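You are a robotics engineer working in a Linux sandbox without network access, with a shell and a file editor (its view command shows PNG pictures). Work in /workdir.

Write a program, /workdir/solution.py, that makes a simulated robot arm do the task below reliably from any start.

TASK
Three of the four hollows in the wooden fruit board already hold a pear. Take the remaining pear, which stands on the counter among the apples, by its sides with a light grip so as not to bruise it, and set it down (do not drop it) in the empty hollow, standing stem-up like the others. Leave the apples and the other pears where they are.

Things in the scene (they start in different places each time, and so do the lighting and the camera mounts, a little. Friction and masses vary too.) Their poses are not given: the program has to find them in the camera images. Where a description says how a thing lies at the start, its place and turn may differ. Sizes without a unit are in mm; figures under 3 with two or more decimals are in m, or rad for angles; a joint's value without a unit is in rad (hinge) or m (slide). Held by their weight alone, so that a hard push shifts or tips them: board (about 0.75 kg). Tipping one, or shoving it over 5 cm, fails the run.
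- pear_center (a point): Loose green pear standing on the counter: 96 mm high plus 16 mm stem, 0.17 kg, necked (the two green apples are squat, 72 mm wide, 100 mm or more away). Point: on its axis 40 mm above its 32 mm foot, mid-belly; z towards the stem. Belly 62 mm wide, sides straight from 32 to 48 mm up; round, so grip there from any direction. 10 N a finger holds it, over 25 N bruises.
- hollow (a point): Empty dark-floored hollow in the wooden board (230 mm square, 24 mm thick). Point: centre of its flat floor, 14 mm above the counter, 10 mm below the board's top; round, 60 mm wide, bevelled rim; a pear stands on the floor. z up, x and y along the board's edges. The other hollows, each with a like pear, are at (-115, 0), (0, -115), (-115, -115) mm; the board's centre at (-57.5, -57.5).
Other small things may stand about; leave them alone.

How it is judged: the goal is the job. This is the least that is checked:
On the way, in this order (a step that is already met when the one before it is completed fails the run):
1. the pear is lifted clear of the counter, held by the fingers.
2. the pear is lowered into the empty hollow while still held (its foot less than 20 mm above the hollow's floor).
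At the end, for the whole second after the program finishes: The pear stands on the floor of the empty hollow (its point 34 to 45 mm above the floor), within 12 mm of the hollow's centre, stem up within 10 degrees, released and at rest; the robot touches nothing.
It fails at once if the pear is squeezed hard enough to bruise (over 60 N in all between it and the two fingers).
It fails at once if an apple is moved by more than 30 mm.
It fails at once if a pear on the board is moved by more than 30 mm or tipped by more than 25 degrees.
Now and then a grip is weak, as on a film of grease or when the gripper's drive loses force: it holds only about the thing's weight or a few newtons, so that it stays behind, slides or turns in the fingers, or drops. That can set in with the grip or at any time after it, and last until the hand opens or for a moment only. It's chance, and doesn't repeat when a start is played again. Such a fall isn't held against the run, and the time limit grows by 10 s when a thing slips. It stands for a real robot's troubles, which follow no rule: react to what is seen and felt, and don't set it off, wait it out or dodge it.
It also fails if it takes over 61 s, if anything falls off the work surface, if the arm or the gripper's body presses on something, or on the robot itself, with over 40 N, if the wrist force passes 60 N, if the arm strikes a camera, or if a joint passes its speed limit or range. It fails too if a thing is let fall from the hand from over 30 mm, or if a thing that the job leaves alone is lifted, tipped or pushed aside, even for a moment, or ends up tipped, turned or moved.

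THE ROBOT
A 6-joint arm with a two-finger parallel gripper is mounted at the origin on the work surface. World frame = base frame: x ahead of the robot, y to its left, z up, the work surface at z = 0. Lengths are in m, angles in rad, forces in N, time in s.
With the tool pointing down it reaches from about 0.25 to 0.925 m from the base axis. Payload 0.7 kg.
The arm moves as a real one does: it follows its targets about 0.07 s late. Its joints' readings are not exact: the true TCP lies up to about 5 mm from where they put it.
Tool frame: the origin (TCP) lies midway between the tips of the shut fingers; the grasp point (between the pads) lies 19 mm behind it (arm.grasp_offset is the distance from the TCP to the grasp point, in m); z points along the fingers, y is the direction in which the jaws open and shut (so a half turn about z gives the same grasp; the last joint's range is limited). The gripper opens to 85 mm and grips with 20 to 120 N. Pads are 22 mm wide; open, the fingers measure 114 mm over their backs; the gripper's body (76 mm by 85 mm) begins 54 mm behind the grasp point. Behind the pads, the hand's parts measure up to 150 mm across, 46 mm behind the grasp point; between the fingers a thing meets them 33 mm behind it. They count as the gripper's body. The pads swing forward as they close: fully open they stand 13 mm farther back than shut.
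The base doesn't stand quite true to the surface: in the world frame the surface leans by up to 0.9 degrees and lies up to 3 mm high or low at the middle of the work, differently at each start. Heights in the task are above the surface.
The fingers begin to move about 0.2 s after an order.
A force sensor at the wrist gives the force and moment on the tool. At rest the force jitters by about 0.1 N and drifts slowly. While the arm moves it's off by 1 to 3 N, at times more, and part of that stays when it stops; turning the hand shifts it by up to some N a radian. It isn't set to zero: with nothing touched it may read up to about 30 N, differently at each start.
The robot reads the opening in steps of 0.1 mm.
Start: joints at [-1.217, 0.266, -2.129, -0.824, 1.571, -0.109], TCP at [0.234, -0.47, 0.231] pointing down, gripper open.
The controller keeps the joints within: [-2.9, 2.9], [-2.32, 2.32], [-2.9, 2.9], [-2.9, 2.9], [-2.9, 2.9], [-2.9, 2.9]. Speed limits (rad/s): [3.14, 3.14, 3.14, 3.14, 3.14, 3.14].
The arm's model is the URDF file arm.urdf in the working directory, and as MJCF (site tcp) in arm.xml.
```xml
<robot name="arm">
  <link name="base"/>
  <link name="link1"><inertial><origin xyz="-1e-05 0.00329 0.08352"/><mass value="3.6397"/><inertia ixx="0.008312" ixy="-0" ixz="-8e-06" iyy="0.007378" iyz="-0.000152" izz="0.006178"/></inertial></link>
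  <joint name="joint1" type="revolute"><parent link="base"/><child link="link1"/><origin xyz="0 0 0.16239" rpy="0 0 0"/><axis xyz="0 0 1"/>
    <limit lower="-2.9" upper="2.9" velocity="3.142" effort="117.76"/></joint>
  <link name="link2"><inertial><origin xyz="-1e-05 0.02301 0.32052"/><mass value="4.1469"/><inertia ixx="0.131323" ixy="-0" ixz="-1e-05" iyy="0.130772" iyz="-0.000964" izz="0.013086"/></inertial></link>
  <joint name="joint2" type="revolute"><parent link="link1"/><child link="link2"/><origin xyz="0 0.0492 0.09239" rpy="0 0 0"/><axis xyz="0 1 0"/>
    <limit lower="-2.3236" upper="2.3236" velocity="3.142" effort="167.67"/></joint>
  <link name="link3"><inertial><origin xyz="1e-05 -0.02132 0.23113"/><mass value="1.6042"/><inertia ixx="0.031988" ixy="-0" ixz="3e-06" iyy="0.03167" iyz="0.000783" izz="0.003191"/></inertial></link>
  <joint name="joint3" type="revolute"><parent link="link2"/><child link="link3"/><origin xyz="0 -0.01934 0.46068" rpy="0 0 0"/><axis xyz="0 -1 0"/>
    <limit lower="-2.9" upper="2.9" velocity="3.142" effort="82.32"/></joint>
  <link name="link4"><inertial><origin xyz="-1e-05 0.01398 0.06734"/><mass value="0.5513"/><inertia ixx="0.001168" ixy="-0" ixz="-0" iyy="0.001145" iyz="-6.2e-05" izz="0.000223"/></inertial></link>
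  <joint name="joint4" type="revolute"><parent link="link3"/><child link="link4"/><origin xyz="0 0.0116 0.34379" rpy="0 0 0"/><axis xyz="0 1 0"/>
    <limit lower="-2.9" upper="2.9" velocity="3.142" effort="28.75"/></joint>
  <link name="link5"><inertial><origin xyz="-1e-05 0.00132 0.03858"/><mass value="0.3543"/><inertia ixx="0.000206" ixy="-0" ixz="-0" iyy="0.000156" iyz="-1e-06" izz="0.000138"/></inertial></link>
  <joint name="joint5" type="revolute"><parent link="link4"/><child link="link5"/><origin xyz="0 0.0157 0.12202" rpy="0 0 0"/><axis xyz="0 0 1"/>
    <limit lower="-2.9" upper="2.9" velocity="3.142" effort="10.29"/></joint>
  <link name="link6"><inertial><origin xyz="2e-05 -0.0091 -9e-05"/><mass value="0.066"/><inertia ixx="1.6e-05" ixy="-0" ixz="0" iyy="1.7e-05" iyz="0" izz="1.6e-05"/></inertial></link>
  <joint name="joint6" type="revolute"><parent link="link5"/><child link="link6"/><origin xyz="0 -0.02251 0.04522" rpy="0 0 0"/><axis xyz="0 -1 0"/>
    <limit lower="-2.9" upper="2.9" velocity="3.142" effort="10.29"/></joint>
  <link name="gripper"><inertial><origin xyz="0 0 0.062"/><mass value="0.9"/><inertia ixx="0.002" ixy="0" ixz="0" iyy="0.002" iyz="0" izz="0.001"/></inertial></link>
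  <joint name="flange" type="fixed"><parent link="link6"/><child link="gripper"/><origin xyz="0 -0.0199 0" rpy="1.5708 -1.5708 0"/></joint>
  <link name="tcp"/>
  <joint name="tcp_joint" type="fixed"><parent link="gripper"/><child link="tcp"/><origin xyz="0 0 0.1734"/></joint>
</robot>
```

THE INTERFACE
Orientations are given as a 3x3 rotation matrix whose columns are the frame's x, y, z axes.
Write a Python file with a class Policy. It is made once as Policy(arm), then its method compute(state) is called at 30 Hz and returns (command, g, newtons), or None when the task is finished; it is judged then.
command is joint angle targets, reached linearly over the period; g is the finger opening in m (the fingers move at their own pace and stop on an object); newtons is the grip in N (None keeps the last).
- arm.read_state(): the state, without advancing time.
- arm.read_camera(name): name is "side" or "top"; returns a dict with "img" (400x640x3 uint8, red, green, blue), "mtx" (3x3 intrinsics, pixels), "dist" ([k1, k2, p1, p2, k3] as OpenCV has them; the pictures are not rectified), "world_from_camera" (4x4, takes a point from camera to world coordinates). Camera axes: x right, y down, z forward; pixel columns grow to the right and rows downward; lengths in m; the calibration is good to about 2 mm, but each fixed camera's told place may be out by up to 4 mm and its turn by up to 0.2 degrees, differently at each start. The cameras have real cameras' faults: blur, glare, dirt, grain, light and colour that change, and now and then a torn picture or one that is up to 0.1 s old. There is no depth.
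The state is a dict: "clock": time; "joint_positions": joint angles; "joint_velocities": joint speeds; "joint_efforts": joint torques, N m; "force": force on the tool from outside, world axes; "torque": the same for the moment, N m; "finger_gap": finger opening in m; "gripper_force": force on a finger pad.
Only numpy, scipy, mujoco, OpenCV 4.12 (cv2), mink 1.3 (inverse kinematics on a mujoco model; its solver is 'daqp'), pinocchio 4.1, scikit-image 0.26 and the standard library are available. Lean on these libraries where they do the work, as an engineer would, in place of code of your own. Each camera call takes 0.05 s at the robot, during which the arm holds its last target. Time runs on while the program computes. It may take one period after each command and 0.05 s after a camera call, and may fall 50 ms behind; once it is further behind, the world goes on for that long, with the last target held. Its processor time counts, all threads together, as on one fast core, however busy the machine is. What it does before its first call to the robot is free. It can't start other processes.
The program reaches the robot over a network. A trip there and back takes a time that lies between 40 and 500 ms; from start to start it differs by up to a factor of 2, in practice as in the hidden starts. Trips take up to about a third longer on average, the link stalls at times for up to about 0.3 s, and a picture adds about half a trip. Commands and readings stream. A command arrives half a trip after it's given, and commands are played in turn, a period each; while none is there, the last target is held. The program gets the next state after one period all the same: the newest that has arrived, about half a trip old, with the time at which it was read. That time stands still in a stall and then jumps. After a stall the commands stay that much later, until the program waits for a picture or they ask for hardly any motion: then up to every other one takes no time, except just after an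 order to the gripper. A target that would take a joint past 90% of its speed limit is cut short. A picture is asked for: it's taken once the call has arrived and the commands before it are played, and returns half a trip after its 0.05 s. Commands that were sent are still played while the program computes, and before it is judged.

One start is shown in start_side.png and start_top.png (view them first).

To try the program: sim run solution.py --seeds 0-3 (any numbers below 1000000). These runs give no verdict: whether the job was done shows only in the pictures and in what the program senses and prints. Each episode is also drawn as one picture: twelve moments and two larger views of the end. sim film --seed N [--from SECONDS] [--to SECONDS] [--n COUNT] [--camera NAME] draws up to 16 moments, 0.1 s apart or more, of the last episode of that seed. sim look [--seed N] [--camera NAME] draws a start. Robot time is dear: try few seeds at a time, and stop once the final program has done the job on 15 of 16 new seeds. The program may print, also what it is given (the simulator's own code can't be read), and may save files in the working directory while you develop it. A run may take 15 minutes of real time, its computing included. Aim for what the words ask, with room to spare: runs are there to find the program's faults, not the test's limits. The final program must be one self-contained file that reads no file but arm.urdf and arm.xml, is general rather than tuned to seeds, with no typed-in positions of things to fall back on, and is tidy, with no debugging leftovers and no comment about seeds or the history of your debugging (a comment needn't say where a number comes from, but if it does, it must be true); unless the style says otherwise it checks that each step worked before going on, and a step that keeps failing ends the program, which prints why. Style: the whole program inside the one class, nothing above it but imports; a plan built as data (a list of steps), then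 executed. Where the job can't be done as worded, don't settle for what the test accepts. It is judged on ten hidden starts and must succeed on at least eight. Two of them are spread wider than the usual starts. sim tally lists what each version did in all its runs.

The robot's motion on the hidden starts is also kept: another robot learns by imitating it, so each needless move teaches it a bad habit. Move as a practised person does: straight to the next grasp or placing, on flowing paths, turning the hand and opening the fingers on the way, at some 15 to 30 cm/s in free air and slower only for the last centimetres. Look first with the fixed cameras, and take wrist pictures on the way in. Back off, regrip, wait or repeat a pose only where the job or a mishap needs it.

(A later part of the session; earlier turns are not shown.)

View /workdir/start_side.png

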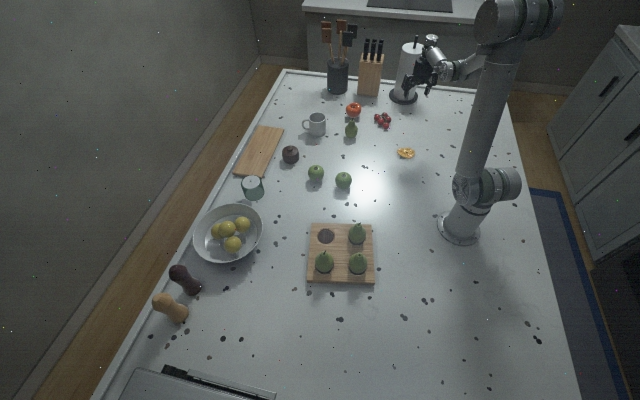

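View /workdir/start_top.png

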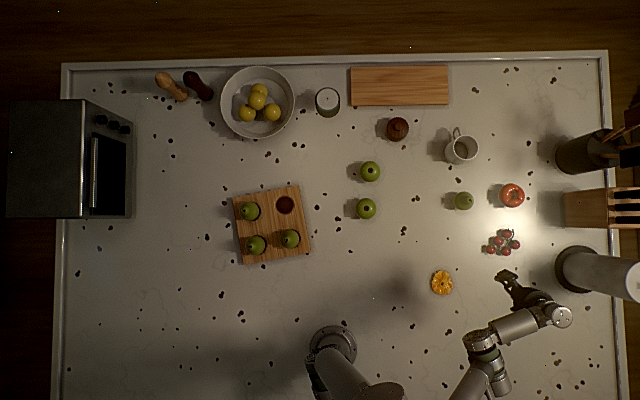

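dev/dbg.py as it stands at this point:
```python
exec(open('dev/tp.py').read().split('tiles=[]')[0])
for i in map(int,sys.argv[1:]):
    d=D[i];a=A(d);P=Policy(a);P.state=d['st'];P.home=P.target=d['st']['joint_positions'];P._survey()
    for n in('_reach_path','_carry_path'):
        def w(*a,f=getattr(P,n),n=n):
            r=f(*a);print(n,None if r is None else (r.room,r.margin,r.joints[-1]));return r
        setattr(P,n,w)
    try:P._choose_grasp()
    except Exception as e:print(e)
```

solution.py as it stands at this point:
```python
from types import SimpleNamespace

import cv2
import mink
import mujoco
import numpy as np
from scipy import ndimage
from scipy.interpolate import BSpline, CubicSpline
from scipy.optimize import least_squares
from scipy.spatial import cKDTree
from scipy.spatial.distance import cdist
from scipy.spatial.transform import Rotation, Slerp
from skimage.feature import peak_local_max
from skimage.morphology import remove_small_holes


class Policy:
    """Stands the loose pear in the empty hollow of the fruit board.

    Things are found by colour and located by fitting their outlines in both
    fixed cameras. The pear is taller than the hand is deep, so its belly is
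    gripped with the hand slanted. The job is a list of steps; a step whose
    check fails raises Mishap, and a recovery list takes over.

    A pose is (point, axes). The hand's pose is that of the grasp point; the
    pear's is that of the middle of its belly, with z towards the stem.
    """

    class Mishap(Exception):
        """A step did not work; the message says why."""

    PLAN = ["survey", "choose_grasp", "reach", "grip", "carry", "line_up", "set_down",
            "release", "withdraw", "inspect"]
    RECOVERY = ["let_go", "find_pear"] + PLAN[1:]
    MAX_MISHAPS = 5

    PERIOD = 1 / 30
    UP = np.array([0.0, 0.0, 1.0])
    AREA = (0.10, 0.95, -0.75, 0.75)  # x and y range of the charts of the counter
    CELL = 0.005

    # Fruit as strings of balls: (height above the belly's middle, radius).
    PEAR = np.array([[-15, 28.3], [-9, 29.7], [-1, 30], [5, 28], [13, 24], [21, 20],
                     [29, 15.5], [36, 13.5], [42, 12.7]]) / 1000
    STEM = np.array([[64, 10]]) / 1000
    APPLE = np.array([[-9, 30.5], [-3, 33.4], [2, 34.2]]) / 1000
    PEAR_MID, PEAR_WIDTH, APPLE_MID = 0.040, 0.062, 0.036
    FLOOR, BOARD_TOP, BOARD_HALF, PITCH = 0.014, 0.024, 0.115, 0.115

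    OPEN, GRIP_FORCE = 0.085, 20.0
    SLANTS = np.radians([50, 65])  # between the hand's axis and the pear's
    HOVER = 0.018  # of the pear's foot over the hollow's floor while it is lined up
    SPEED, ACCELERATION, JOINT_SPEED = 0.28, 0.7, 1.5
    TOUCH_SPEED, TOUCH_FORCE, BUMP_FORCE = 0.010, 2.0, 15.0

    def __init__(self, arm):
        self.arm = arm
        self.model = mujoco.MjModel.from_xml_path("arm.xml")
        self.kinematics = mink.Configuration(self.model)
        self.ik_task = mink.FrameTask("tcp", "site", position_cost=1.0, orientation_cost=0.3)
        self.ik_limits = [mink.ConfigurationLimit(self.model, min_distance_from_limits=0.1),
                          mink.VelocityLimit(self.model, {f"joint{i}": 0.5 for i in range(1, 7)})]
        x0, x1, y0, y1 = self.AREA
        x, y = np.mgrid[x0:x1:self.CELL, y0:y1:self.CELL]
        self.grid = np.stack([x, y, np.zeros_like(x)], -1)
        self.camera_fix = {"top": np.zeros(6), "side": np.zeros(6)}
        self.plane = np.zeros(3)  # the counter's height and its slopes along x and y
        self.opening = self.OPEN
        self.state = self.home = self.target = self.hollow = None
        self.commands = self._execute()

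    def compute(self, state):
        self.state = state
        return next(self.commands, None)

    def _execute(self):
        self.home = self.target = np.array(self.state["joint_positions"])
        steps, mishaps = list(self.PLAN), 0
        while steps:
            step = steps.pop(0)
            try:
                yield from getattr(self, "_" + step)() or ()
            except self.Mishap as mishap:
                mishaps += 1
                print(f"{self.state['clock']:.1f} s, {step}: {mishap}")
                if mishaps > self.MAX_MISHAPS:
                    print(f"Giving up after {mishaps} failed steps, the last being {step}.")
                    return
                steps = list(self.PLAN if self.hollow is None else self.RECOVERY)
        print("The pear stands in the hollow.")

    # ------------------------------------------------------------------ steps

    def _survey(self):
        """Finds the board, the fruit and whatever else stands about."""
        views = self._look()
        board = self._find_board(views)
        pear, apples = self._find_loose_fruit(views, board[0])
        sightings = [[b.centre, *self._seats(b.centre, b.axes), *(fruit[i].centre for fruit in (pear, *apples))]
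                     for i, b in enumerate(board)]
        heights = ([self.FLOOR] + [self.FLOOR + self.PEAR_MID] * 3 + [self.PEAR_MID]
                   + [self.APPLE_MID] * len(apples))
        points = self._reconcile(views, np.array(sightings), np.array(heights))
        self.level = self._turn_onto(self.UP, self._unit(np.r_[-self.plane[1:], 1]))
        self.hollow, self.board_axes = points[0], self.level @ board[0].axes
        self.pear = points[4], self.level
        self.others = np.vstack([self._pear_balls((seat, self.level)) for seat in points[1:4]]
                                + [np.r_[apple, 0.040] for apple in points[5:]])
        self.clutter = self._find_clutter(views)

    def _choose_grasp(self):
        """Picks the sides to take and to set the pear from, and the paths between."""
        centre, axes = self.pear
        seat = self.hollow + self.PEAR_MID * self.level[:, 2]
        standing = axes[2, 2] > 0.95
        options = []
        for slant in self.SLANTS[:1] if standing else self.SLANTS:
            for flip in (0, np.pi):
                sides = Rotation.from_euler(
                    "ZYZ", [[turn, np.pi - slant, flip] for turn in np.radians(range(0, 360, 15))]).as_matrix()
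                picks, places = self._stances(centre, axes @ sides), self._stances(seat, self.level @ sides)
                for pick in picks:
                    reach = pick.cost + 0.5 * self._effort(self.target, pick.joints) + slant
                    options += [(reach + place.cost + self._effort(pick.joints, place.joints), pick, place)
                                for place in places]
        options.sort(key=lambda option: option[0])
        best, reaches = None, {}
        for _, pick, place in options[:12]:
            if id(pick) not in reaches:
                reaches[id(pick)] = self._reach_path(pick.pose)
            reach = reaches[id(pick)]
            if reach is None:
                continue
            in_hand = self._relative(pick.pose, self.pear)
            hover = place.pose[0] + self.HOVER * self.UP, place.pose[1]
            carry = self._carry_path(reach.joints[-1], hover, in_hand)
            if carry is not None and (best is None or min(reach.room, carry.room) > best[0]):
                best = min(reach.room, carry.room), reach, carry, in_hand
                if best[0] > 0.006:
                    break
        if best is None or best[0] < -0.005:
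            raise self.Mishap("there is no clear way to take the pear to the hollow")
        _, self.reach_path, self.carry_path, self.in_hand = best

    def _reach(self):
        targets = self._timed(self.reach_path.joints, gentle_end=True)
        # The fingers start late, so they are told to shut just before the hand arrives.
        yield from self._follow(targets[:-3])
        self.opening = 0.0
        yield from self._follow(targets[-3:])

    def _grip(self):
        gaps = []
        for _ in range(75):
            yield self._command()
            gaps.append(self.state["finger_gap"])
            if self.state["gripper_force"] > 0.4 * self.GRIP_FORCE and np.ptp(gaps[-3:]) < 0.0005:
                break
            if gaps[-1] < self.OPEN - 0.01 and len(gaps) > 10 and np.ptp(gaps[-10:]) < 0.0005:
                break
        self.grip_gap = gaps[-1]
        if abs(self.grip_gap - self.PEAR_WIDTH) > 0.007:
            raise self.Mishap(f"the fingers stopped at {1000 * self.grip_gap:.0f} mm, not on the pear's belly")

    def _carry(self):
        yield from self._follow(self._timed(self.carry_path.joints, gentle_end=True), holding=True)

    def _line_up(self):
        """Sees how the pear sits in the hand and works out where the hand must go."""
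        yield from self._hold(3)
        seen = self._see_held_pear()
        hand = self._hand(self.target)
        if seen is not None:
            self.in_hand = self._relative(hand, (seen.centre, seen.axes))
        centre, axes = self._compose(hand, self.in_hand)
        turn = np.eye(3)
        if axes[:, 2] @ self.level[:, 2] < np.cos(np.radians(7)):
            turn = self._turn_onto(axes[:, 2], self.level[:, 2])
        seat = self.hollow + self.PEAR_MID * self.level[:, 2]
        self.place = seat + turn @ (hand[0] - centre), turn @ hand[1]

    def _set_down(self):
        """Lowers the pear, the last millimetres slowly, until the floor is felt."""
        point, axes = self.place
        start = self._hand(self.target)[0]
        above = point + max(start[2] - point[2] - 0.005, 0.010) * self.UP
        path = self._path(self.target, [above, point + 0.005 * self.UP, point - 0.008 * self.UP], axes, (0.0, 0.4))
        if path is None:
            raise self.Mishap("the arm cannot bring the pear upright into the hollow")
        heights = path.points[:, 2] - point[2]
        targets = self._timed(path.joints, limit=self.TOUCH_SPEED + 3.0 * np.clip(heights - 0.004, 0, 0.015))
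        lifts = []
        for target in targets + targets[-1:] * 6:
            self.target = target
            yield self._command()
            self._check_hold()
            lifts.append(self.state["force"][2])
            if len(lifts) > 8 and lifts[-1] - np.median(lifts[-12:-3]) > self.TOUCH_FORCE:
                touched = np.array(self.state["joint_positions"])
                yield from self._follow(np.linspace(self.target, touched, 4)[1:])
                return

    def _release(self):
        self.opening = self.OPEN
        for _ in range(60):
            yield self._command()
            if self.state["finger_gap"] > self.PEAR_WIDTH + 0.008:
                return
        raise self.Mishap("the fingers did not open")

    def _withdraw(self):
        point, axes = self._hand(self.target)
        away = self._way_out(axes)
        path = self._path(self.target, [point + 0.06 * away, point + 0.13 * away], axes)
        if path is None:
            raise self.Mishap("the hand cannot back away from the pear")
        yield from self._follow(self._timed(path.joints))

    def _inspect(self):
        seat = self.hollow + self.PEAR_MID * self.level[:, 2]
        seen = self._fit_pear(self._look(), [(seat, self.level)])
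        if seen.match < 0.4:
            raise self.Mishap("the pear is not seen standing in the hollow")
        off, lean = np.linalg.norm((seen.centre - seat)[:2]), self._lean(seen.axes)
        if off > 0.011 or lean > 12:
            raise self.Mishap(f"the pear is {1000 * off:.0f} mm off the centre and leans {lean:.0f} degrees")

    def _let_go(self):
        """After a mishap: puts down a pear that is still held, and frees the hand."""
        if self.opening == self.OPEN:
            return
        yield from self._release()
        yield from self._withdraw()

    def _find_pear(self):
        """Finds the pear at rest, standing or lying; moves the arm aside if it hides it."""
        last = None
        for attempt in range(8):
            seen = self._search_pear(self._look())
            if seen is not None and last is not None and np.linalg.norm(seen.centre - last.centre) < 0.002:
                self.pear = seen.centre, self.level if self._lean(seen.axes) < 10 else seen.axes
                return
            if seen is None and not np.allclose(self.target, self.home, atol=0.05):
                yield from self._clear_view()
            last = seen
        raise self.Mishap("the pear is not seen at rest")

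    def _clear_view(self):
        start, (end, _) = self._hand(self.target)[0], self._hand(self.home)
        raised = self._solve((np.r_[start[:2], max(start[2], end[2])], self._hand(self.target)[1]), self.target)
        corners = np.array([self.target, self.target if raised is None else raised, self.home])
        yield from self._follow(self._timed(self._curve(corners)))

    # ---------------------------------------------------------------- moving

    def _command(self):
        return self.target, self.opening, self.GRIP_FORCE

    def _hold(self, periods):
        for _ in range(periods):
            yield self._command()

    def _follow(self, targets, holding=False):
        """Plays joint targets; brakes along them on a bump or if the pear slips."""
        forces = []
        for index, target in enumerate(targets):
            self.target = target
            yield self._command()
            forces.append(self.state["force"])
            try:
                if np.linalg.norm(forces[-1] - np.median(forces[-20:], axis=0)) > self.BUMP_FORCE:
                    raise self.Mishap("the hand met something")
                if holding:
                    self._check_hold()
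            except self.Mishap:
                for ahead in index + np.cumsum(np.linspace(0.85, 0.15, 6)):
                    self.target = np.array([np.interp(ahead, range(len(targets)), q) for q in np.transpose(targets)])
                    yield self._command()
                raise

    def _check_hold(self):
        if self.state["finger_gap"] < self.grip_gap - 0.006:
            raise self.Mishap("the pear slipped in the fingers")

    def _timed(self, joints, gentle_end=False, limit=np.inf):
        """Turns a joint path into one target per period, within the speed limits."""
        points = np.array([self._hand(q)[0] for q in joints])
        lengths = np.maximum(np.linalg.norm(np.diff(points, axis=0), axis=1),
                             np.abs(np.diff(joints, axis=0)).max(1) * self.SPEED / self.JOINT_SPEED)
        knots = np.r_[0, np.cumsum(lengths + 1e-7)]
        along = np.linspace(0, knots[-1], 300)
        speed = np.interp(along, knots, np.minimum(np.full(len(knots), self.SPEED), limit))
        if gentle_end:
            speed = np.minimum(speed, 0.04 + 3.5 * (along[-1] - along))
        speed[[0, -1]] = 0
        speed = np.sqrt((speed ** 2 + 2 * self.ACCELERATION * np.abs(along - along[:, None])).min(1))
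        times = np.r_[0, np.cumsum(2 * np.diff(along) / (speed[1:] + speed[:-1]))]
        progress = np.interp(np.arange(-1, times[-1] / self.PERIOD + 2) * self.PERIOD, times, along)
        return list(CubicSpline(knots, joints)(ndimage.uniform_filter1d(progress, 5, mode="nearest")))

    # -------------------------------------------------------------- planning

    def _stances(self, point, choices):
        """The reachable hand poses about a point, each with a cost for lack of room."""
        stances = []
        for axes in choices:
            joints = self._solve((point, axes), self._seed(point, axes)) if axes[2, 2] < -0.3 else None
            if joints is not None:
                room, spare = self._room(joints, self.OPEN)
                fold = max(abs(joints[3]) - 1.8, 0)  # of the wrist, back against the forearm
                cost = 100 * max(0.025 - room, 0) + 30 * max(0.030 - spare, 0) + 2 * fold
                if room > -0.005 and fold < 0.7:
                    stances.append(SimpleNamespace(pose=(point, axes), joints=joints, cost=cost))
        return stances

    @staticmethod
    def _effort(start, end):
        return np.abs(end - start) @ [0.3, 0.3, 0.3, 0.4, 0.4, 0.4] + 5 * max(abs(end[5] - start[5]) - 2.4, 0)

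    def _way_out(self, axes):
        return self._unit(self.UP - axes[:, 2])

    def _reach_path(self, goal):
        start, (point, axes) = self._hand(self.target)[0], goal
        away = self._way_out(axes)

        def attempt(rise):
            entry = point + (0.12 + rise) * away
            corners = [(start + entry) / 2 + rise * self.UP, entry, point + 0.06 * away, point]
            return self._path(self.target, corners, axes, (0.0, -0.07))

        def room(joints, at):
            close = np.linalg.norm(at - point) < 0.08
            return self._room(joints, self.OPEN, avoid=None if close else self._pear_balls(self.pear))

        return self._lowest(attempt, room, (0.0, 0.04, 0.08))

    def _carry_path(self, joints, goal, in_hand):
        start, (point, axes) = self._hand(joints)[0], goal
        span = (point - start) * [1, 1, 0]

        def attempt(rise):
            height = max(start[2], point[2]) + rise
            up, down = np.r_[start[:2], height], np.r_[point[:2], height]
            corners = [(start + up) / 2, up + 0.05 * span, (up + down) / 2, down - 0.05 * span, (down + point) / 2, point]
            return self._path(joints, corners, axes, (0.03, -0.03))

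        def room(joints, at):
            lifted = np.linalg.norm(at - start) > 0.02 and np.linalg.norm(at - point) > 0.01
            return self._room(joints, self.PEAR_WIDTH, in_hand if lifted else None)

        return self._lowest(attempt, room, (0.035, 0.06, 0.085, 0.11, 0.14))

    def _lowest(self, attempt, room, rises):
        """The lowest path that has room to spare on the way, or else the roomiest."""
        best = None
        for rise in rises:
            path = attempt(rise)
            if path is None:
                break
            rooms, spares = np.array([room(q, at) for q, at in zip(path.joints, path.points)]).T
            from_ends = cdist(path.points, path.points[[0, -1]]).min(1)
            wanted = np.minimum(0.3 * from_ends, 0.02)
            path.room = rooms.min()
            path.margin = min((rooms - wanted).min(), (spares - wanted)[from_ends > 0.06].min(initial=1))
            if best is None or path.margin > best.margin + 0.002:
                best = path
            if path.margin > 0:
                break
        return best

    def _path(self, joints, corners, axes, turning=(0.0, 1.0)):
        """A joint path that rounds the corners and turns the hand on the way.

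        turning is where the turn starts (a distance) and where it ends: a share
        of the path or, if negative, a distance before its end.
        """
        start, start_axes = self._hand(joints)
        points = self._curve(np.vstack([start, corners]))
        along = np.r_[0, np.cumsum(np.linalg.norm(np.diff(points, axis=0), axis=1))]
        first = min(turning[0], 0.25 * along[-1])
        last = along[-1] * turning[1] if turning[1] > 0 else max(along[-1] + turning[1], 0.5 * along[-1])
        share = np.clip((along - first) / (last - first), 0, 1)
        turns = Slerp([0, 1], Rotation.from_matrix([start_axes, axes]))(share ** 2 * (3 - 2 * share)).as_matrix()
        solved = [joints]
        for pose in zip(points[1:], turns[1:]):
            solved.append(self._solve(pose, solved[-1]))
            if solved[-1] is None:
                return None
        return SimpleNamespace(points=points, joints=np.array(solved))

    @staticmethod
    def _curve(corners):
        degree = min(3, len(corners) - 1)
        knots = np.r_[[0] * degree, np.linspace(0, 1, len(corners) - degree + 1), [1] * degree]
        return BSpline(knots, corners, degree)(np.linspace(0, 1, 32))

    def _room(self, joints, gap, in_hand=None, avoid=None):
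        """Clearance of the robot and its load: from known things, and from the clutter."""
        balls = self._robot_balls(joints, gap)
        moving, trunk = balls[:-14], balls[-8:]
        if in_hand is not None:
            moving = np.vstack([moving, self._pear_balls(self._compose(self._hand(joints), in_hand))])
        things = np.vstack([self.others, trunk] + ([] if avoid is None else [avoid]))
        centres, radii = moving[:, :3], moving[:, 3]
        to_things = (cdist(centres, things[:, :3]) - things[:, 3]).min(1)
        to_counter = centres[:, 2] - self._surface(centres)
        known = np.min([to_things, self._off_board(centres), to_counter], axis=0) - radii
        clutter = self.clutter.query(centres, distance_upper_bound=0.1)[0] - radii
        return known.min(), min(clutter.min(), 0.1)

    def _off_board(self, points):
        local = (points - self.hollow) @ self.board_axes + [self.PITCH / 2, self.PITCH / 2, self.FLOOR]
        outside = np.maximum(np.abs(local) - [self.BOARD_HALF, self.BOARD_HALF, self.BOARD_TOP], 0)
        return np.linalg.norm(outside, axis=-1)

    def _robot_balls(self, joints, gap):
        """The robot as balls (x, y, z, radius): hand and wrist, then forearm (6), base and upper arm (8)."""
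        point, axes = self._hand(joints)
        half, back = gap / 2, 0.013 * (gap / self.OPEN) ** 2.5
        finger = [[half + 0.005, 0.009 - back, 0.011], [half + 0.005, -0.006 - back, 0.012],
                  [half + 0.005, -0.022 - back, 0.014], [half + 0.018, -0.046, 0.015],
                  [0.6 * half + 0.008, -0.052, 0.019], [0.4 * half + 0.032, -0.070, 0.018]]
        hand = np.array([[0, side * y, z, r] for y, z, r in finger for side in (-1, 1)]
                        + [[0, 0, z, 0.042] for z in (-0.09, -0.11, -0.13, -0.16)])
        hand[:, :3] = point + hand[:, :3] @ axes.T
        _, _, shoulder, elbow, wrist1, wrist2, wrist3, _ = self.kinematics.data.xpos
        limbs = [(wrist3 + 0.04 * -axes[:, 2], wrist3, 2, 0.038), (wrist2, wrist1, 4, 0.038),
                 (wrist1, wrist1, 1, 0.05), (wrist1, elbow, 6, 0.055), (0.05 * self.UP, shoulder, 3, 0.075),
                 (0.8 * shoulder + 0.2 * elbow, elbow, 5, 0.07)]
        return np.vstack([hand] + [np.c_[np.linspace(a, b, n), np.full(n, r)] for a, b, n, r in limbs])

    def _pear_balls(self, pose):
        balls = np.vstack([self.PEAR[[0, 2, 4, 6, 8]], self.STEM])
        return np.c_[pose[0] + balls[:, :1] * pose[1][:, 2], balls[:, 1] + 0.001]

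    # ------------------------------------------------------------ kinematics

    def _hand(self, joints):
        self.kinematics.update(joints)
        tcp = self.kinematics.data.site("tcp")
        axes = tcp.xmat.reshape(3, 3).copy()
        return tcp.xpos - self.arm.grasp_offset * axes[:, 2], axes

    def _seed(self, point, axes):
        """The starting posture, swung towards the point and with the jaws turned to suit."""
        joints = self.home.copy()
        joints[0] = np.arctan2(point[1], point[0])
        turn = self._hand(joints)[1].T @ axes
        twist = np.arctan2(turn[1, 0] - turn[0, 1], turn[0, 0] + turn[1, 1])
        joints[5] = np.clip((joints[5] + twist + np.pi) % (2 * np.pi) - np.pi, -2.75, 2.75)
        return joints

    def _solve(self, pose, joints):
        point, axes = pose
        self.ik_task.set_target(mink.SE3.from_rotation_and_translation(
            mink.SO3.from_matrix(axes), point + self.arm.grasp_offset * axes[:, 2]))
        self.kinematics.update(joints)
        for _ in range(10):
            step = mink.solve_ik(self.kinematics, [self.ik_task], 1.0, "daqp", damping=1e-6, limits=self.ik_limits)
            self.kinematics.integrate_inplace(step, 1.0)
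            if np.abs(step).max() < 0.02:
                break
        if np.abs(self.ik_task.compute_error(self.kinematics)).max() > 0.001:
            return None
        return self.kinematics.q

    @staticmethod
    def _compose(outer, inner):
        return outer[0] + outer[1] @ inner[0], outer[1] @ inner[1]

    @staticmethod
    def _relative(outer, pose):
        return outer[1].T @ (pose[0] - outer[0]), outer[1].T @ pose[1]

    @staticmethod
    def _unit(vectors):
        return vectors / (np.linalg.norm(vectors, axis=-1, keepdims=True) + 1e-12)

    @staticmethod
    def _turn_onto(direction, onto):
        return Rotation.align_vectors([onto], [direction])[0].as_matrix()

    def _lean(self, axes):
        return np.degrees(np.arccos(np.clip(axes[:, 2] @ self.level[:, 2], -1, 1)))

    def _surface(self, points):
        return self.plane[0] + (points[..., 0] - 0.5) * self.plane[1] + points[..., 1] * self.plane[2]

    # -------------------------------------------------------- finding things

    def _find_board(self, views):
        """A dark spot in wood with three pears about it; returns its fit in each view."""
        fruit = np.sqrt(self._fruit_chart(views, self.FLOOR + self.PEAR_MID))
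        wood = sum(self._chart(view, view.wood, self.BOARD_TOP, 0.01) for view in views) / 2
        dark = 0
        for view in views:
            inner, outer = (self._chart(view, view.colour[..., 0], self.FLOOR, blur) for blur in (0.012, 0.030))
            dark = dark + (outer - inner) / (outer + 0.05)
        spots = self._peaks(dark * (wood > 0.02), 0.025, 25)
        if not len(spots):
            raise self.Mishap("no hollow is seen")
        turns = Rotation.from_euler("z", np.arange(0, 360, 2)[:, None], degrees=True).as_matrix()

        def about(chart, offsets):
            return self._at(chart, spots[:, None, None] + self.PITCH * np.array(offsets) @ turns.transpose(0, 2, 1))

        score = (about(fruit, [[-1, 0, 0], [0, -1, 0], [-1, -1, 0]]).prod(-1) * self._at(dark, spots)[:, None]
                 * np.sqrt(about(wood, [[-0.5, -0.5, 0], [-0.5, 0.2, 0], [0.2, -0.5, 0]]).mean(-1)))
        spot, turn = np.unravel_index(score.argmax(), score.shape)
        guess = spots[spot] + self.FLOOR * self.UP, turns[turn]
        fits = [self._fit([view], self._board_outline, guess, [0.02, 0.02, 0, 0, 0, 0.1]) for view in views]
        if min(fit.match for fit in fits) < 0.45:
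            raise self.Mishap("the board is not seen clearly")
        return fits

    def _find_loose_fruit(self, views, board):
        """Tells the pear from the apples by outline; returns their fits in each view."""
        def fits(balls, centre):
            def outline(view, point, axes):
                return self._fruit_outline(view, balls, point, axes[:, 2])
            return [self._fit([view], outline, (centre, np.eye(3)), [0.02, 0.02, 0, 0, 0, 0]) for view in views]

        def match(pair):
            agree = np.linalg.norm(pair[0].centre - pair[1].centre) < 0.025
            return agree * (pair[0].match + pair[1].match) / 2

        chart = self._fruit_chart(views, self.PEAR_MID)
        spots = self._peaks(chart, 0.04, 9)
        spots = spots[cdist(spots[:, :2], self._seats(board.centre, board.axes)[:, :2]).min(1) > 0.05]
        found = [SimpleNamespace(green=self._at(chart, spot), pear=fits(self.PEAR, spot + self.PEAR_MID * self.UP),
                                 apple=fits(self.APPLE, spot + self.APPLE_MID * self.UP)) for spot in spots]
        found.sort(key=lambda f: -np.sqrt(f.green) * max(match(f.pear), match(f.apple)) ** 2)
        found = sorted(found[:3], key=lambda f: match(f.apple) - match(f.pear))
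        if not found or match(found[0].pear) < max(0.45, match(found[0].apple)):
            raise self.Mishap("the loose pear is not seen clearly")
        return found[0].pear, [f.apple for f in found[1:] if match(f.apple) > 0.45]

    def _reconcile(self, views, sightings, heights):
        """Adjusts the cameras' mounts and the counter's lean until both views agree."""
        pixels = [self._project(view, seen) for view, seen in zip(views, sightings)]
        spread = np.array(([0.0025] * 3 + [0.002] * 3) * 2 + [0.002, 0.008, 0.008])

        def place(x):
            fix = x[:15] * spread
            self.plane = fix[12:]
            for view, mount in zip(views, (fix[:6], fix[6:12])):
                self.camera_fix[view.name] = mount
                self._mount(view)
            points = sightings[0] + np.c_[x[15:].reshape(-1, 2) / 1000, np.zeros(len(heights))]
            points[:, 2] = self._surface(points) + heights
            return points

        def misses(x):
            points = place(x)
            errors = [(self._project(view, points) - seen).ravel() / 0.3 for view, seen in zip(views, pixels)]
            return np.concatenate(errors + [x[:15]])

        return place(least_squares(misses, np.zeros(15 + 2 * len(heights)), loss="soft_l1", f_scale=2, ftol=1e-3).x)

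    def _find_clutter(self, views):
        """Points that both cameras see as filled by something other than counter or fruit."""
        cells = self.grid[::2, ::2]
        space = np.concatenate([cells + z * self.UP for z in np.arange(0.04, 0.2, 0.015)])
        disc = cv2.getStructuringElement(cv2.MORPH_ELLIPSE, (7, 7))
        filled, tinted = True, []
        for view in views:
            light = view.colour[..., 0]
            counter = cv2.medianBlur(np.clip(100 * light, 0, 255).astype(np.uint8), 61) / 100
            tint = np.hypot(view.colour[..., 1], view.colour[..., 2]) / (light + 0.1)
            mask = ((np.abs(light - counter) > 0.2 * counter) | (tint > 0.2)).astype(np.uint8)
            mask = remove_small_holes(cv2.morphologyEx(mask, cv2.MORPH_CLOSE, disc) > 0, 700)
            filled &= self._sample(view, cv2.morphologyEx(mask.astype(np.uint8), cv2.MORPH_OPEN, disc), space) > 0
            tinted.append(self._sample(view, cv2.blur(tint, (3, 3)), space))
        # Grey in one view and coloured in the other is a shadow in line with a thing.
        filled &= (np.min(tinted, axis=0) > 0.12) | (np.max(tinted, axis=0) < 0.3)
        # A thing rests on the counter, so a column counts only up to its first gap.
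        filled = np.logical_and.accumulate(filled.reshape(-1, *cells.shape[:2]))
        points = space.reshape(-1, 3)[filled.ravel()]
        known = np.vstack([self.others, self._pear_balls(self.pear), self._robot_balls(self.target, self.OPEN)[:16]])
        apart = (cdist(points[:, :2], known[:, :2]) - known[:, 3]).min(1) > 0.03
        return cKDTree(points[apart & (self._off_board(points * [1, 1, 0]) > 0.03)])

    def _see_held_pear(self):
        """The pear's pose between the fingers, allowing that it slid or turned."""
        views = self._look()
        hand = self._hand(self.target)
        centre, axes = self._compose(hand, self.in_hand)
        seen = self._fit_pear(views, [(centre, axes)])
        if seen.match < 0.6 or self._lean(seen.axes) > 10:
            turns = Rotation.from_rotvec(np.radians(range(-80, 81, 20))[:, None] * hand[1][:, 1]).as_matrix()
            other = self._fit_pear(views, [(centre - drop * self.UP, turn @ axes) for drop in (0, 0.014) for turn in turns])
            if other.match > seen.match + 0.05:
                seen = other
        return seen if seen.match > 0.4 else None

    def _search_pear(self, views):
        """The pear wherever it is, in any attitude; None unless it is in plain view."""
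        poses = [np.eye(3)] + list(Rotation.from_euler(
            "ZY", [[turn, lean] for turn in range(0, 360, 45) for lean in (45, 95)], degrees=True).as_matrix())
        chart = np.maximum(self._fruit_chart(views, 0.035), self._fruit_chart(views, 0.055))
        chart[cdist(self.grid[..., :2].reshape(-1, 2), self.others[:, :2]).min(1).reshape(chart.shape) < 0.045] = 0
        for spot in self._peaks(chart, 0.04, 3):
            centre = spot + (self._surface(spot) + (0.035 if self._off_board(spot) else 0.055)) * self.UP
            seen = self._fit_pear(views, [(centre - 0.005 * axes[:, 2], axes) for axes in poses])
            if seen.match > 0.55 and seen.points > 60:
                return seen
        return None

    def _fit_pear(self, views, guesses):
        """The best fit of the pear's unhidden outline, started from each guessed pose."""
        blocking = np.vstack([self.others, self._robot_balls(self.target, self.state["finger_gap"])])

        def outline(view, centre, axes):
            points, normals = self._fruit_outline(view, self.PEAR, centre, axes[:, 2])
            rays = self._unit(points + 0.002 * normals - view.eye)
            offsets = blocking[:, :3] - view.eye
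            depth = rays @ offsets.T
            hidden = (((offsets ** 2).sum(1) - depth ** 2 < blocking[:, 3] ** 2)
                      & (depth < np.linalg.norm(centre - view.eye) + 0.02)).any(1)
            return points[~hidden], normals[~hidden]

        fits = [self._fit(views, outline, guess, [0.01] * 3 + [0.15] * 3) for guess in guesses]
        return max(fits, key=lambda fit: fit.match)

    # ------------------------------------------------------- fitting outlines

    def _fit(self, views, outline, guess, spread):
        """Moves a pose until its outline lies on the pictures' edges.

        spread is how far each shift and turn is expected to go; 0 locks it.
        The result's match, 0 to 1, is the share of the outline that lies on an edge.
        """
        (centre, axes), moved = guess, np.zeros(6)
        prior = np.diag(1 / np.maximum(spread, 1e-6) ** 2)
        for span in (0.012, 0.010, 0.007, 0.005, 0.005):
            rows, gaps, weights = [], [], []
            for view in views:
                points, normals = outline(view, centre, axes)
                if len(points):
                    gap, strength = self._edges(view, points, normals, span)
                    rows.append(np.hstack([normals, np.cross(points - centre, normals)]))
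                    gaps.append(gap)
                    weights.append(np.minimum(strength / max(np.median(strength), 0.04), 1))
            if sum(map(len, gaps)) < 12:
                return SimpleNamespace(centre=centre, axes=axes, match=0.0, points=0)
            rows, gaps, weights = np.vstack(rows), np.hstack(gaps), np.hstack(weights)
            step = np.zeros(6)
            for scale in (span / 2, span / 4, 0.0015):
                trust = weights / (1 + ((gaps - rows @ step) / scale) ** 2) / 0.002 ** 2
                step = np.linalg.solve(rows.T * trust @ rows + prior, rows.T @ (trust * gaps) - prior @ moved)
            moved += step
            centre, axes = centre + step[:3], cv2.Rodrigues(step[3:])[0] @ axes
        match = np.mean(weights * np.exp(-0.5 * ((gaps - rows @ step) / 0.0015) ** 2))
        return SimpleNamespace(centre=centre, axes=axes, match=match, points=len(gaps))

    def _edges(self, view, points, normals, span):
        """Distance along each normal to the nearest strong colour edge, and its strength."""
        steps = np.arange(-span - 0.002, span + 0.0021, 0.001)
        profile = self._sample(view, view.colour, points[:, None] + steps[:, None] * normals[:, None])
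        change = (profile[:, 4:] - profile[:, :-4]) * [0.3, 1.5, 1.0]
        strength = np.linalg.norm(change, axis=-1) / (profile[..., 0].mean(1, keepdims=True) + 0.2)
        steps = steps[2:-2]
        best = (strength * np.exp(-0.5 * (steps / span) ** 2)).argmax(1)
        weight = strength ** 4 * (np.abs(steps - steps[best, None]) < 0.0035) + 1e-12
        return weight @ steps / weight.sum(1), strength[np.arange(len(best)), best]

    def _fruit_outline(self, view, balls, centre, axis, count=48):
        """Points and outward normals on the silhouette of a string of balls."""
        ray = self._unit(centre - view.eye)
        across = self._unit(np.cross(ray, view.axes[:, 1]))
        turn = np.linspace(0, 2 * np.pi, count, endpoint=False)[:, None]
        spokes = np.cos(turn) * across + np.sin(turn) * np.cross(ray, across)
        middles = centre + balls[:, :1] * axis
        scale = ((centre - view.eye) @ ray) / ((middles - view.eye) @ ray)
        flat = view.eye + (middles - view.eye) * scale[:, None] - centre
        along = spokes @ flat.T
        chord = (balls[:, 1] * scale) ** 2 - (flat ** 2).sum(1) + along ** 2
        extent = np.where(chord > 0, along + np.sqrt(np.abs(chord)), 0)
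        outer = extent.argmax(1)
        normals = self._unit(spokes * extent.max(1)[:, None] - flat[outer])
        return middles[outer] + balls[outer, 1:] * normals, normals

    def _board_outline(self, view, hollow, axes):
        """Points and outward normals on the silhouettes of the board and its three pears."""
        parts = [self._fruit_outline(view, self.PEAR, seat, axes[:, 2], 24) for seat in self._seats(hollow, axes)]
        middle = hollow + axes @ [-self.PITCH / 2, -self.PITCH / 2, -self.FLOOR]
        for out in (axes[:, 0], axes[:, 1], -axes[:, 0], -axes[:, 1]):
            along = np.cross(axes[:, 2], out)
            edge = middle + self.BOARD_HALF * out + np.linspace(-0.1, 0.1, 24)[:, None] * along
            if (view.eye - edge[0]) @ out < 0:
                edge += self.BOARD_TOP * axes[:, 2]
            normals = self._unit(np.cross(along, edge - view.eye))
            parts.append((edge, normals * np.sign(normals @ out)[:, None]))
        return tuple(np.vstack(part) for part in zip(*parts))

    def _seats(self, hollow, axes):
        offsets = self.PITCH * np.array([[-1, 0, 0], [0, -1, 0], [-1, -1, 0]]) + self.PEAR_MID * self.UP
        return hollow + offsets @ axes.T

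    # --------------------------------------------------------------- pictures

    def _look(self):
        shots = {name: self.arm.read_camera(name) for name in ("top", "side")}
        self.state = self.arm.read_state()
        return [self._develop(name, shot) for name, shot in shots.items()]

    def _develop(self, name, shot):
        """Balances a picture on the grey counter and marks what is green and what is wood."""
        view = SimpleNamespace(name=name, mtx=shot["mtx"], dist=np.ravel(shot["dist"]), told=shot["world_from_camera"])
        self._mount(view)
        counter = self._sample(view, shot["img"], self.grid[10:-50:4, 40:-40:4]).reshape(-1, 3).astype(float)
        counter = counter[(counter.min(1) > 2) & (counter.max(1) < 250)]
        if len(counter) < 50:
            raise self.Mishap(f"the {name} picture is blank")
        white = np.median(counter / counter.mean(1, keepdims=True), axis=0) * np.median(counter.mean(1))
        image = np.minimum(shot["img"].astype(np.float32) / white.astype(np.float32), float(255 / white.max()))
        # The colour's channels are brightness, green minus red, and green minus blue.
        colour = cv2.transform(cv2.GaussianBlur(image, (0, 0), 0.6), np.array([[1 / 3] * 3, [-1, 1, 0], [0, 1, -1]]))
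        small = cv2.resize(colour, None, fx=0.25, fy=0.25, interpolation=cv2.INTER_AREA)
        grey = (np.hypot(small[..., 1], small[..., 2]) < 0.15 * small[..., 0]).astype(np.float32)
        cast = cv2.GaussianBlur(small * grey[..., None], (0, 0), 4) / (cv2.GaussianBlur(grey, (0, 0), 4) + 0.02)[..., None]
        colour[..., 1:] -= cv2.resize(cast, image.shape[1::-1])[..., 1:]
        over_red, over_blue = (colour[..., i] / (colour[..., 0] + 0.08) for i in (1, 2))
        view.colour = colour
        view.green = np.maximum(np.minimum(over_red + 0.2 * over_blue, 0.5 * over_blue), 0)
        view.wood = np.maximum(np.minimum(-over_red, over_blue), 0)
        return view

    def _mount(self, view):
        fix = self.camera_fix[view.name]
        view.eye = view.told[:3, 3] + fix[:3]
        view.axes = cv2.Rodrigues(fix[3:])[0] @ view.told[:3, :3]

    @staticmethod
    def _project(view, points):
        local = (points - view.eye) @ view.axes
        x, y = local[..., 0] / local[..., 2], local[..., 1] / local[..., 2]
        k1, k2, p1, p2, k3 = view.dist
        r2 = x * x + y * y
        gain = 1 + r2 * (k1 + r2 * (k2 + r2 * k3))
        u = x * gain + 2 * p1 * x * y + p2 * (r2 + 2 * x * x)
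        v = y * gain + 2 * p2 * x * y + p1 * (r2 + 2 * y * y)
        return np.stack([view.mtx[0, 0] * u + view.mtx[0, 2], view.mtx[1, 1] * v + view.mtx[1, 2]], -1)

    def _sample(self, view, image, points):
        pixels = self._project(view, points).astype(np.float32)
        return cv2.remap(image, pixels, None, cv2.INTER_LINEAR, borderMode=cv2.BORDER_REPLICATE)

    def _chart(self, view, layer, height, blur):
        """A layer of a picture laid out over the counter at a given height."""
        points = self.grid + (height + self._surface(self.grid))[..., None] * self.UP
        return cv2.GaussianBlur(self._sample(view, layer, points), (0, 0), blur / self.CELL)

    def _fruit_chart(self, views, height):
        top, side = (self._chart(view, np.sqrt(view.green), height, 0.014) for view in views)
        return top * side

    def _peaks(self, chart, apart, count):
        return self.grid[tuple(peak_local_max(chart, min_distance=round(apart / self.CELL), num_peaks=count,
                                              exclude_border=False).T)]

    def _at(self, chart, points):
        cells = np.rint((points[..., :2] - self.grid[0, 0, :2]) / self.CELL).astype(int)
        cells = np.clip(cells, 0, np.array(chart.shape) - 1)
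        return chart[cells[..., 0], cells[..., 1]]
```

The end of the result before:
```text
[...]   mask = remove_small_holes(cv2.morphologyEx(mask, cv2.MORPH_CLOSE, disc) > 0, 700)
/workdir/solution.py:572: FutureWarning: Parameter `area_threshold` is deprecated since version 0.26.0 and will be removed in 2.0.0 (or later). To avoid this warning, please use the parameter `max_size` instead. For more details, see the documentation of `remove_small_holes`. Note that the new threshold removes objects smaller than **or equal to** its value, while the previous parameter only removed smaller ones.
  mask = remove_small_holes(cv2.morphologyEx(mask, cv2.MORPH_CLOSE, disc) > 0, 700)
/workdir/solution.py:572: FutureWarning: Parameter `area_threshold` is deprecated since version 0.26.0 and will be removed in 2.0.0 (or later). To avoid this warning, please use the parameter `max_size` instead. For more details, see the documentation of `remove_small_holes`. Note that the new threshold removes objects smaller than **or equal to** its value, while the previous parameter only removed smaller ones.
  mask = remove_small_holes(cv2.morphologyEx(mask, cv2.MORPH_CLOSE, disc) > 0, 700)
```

```bash
cd /workdir; sed -i 's/disc) > 0, 700)/disc) > 0, max_size=700)/; s/np.arange(0.04, 0.2, 0.015)/np.arange(0.04, 0.101, 0.015)/; s/(spares - wanted)\[from_ends/(spares - wanted \/ 2)[from_ends/' solution.py; export OMP_NUM_THREADS=1; python dev/tp.py; python dev/dbg.py 10
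```

View /workdir/pics/p0.png

```text
0 t 0.18 0.09 plane [ 0.6 -0.6  5.9] az -120  -75 room [ 30.9  10.9  15.6  11.9  31.6  19.3  15.4 100. ] top 0.109 T 2.6 2.5 [-0.9  0.8 -1. ] [-0.6  0.8 -1. ]
1 t 0.20 0.12 plane [-0.2  2.7 12.5] az   30  105 room [ 31.6  13.1  22.9   5.9  31.6  16.9  34.1 100. ] top 0.185 T 1.9 3.4 [-1.5  2.4  1.4] [-1.2  2.4  1.3]
2 t 0.19 0.12 plane [ 0.1 -0.1 14.2] az   60   90 room [31.6 13.5 17.6 11.  31.6  6.9 29.8 44.9] top 0.158 T 2.2 2.1 [-1.3  2.4  1.1] [-1.3  2.4  1.1]
3 t 0.19 0.15 plane [-0.3  3.2  0.7] az -165 -120 room [23.   3.  26.8 13.5 31.6  3.4 39.6 85.9] top 0.212 T 3.1 3.2 [ 0.3  1.3 -0.3] [ 0.   1.3 -0.3]
4 t 0.21 0.13 plane [-0.1 -2.5  1. ] az   60   90 room [31.6 20.6 21.5 13.8 31.6 28.6 37.6  5.5] top 0.182 T 2.5 2.2 [-1.1  2.4  1.4] [-0.9  2.4  1.2]
5 t 0.20 0.14 plane [ 0.  -1.1  2.8] az -120  165 room [ 19.8 -10.2  17.1   3.7  19.8 -11.3  39.6   6.2] top 0.157 T 2.6 2.6 [-0.9  0.8 -1.1] [0.2 1.9 0.3]
6 t 0.20 0.11 plane [ 0.1 -0.8 12.5] az  105  150 room [ 30.7  10.3  15.6   1.9  30.7  12.1  39.6 100. ] top 0.111 T 2.7 2.7 [-0.1  2.1  0.5] [0.  2.1 0.5]
7 t 0.21 0.13 plane [-0.   1.8  9.4] az  120  165 room [31.6 17.2 22.2  8.7 31.6 37.5 30.  84. ] top 0.183 T 1.9 2.9 [-0.2  1.7  0.1] [-0.1  1.9  0.2]
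8 t 0.22 0.16 plane [-0.6 -3.8  3.6] az -120  -75 room [ 25.7   3.1  27.   17.8  31.6 -13.4  29.6 100. ] top 0.213 T 2.9 3.3 [-0.6  0.8 -1. ] [-0.6  0.9 -0.8]
9 t 0.21 0.12 plane [-0.3 -5.   8.4] az   90  120 room [31.6 15.9 17.3 10.8 31.6 26.7 37.1 28.1] top 0.157 T 2.8 2.0 [-0.5  2.3  0.9] [-0.5  2.2  0.6]
10 t 0.19 0.18 plane [ 0.4 -3.7  3.2] az -120  -75 room [ 25.4 -11.   27.   10.7  31.6 -12.9  28.8 100. ] top 0.214 T 2.8 3.4 [-0.7  0.8 -1.1] [-0.6  0.8 -0.9]
11 t 0.18 0.12 plane [ 0.  -0.5 -1.9] az   45  105 room [ 31.6  19.4  21.2   3.4  31.6  32.1  28.8 100. ] top 0.182 T 1.7 3.3 [-1.   2.4  1. ] [-1.2  2.4  1.2]
12 t 0.17 0.14 plane [-0.1 -0.3  9.8] az  -75 -105 room [27.8 11.7 13.  12.  27.8 29.5 13.  59.4] top 0.108 T 3.1 1.9 [-1.9  0.7  1.3] [-0.4  0.9  2.4]
13 t 0.17 0.14 plane [0.4 0.3 2. ] az  -75  -45 room [ 30.9  10.9  21.6  11.8  31.6 -10.8  29.5 100. ] top 0.183 T 3.2 2.5 [-1.7  0.7  1.4] [-1.4  0.7  1.6]
14 t 0.19 0.09 plane [ 0.1 -4.5  4.6] az   75   90 room [31.6 21.  15.6 11.9 31.6 22.8 28.7 76.7] top 0.108 T 3.3 1.8 [-1.1  2.4 -1.6] [-1.5  2.4 -1.6]
15 t 0.20 0.14 plane [ 0.1 -0.8 -4.7] az  -90  -60 room [15.5  2.5 14.6  2.8 15.5 -4.  15.2 56.1] top 0.131 T 2.9 2.1 [-1.6  0.7 -1.4] [-1.2  0.7 -1.6]
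16 t 0.19 0.13 plane [ 0.9  1.4 10.2] az   90  135 room [31.6 16.  22.2  2.9 31.6 45.7 28.7 47.5] top 0.184 T 1.9 2.9 [-0.3  2.1  0.5] [0.  2.1 0.5]
17 t 0.19 0.15 plane [-0.2  1.6  4.3] az -120  120 room [ 23.5   1.4  21.7   9.8  23.5 -18.5  29.  100. ] top 0.182 T 2.7 2.6 [-1.1  0.7 -1.2] [-0.6  2.2  0.7]
18 t 0.19 0.16 plane [ 0.3  0.8 -1.9] az -165 -150 room [ 24.8  -8.5  21.3   6.2  24.8 -10.5  29.6 100. ] top 0.182 T 2.3 3.0 [-0.3  1.1 -0.5] [ 0.3  1.4 -0.1]
19 t 0.20 0.13 plane [0.5 1.5 4.3] az   60  105 room [ 31.6  11.4  21.7  13.9  31.6  21.9  29.9 100. ] top 0.183 T 2.5 2.4 [-1.7  2.4  1.4] [-1.4  2.4  1.2]
20 t 0.19 0.14 plane [ 0.1  0.6 -2.4] az  150 -165 room [ 25.7   5.7  26.7  12.7  26.4  18.9  30.1 100. ] top 0.211 T 2.5 3.3 [0.2 1.6 0. ] [0.2 1.7 0.1]
21 t 0.18 0.12 plane [-0.2 -0.3 -0.1] az -135  -60 room [23.1  3.  21.4  3.3 23.1 -8.4 37.9 50.4] top 0.182 T 2.4 3.3 [-0.7  0.9 -0.8] [-0.7  0.7 -1.2]
22 t 0.20 0.09 plane [ 0.3 -0.1  3.7] az  180  120 room [27.3  8.  14.6  3.3 27.3  7.3 29.  74.7] top 0.133 T 2.3 2.2 [-0.1  1.2 -0.3] [-0.4  2.2  0.7]
23 t 0.17 0.11 plane [-0.   0.1  0.5] az   60   90 room [14.1 14.1 16.9  1.6 14.1 33.  39.6 36.2] top 0.157 T 2.6 2.0 [-1.6  2.4  1.4] [-1.3  2.4  1.3]
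_reach_path (np.float64(0.025436610272269424), np.float64(-0.011010102379351747), array([-0.2,  0.9, -1.7, -0.7,  0.8, -1.1]))
_carry_path (np.float64(0.027011904471782148), np.float64(0.010727912490533188), array([ 0.7,  0.8, -1.9, -0.6,  0.8, -0.9]))
```

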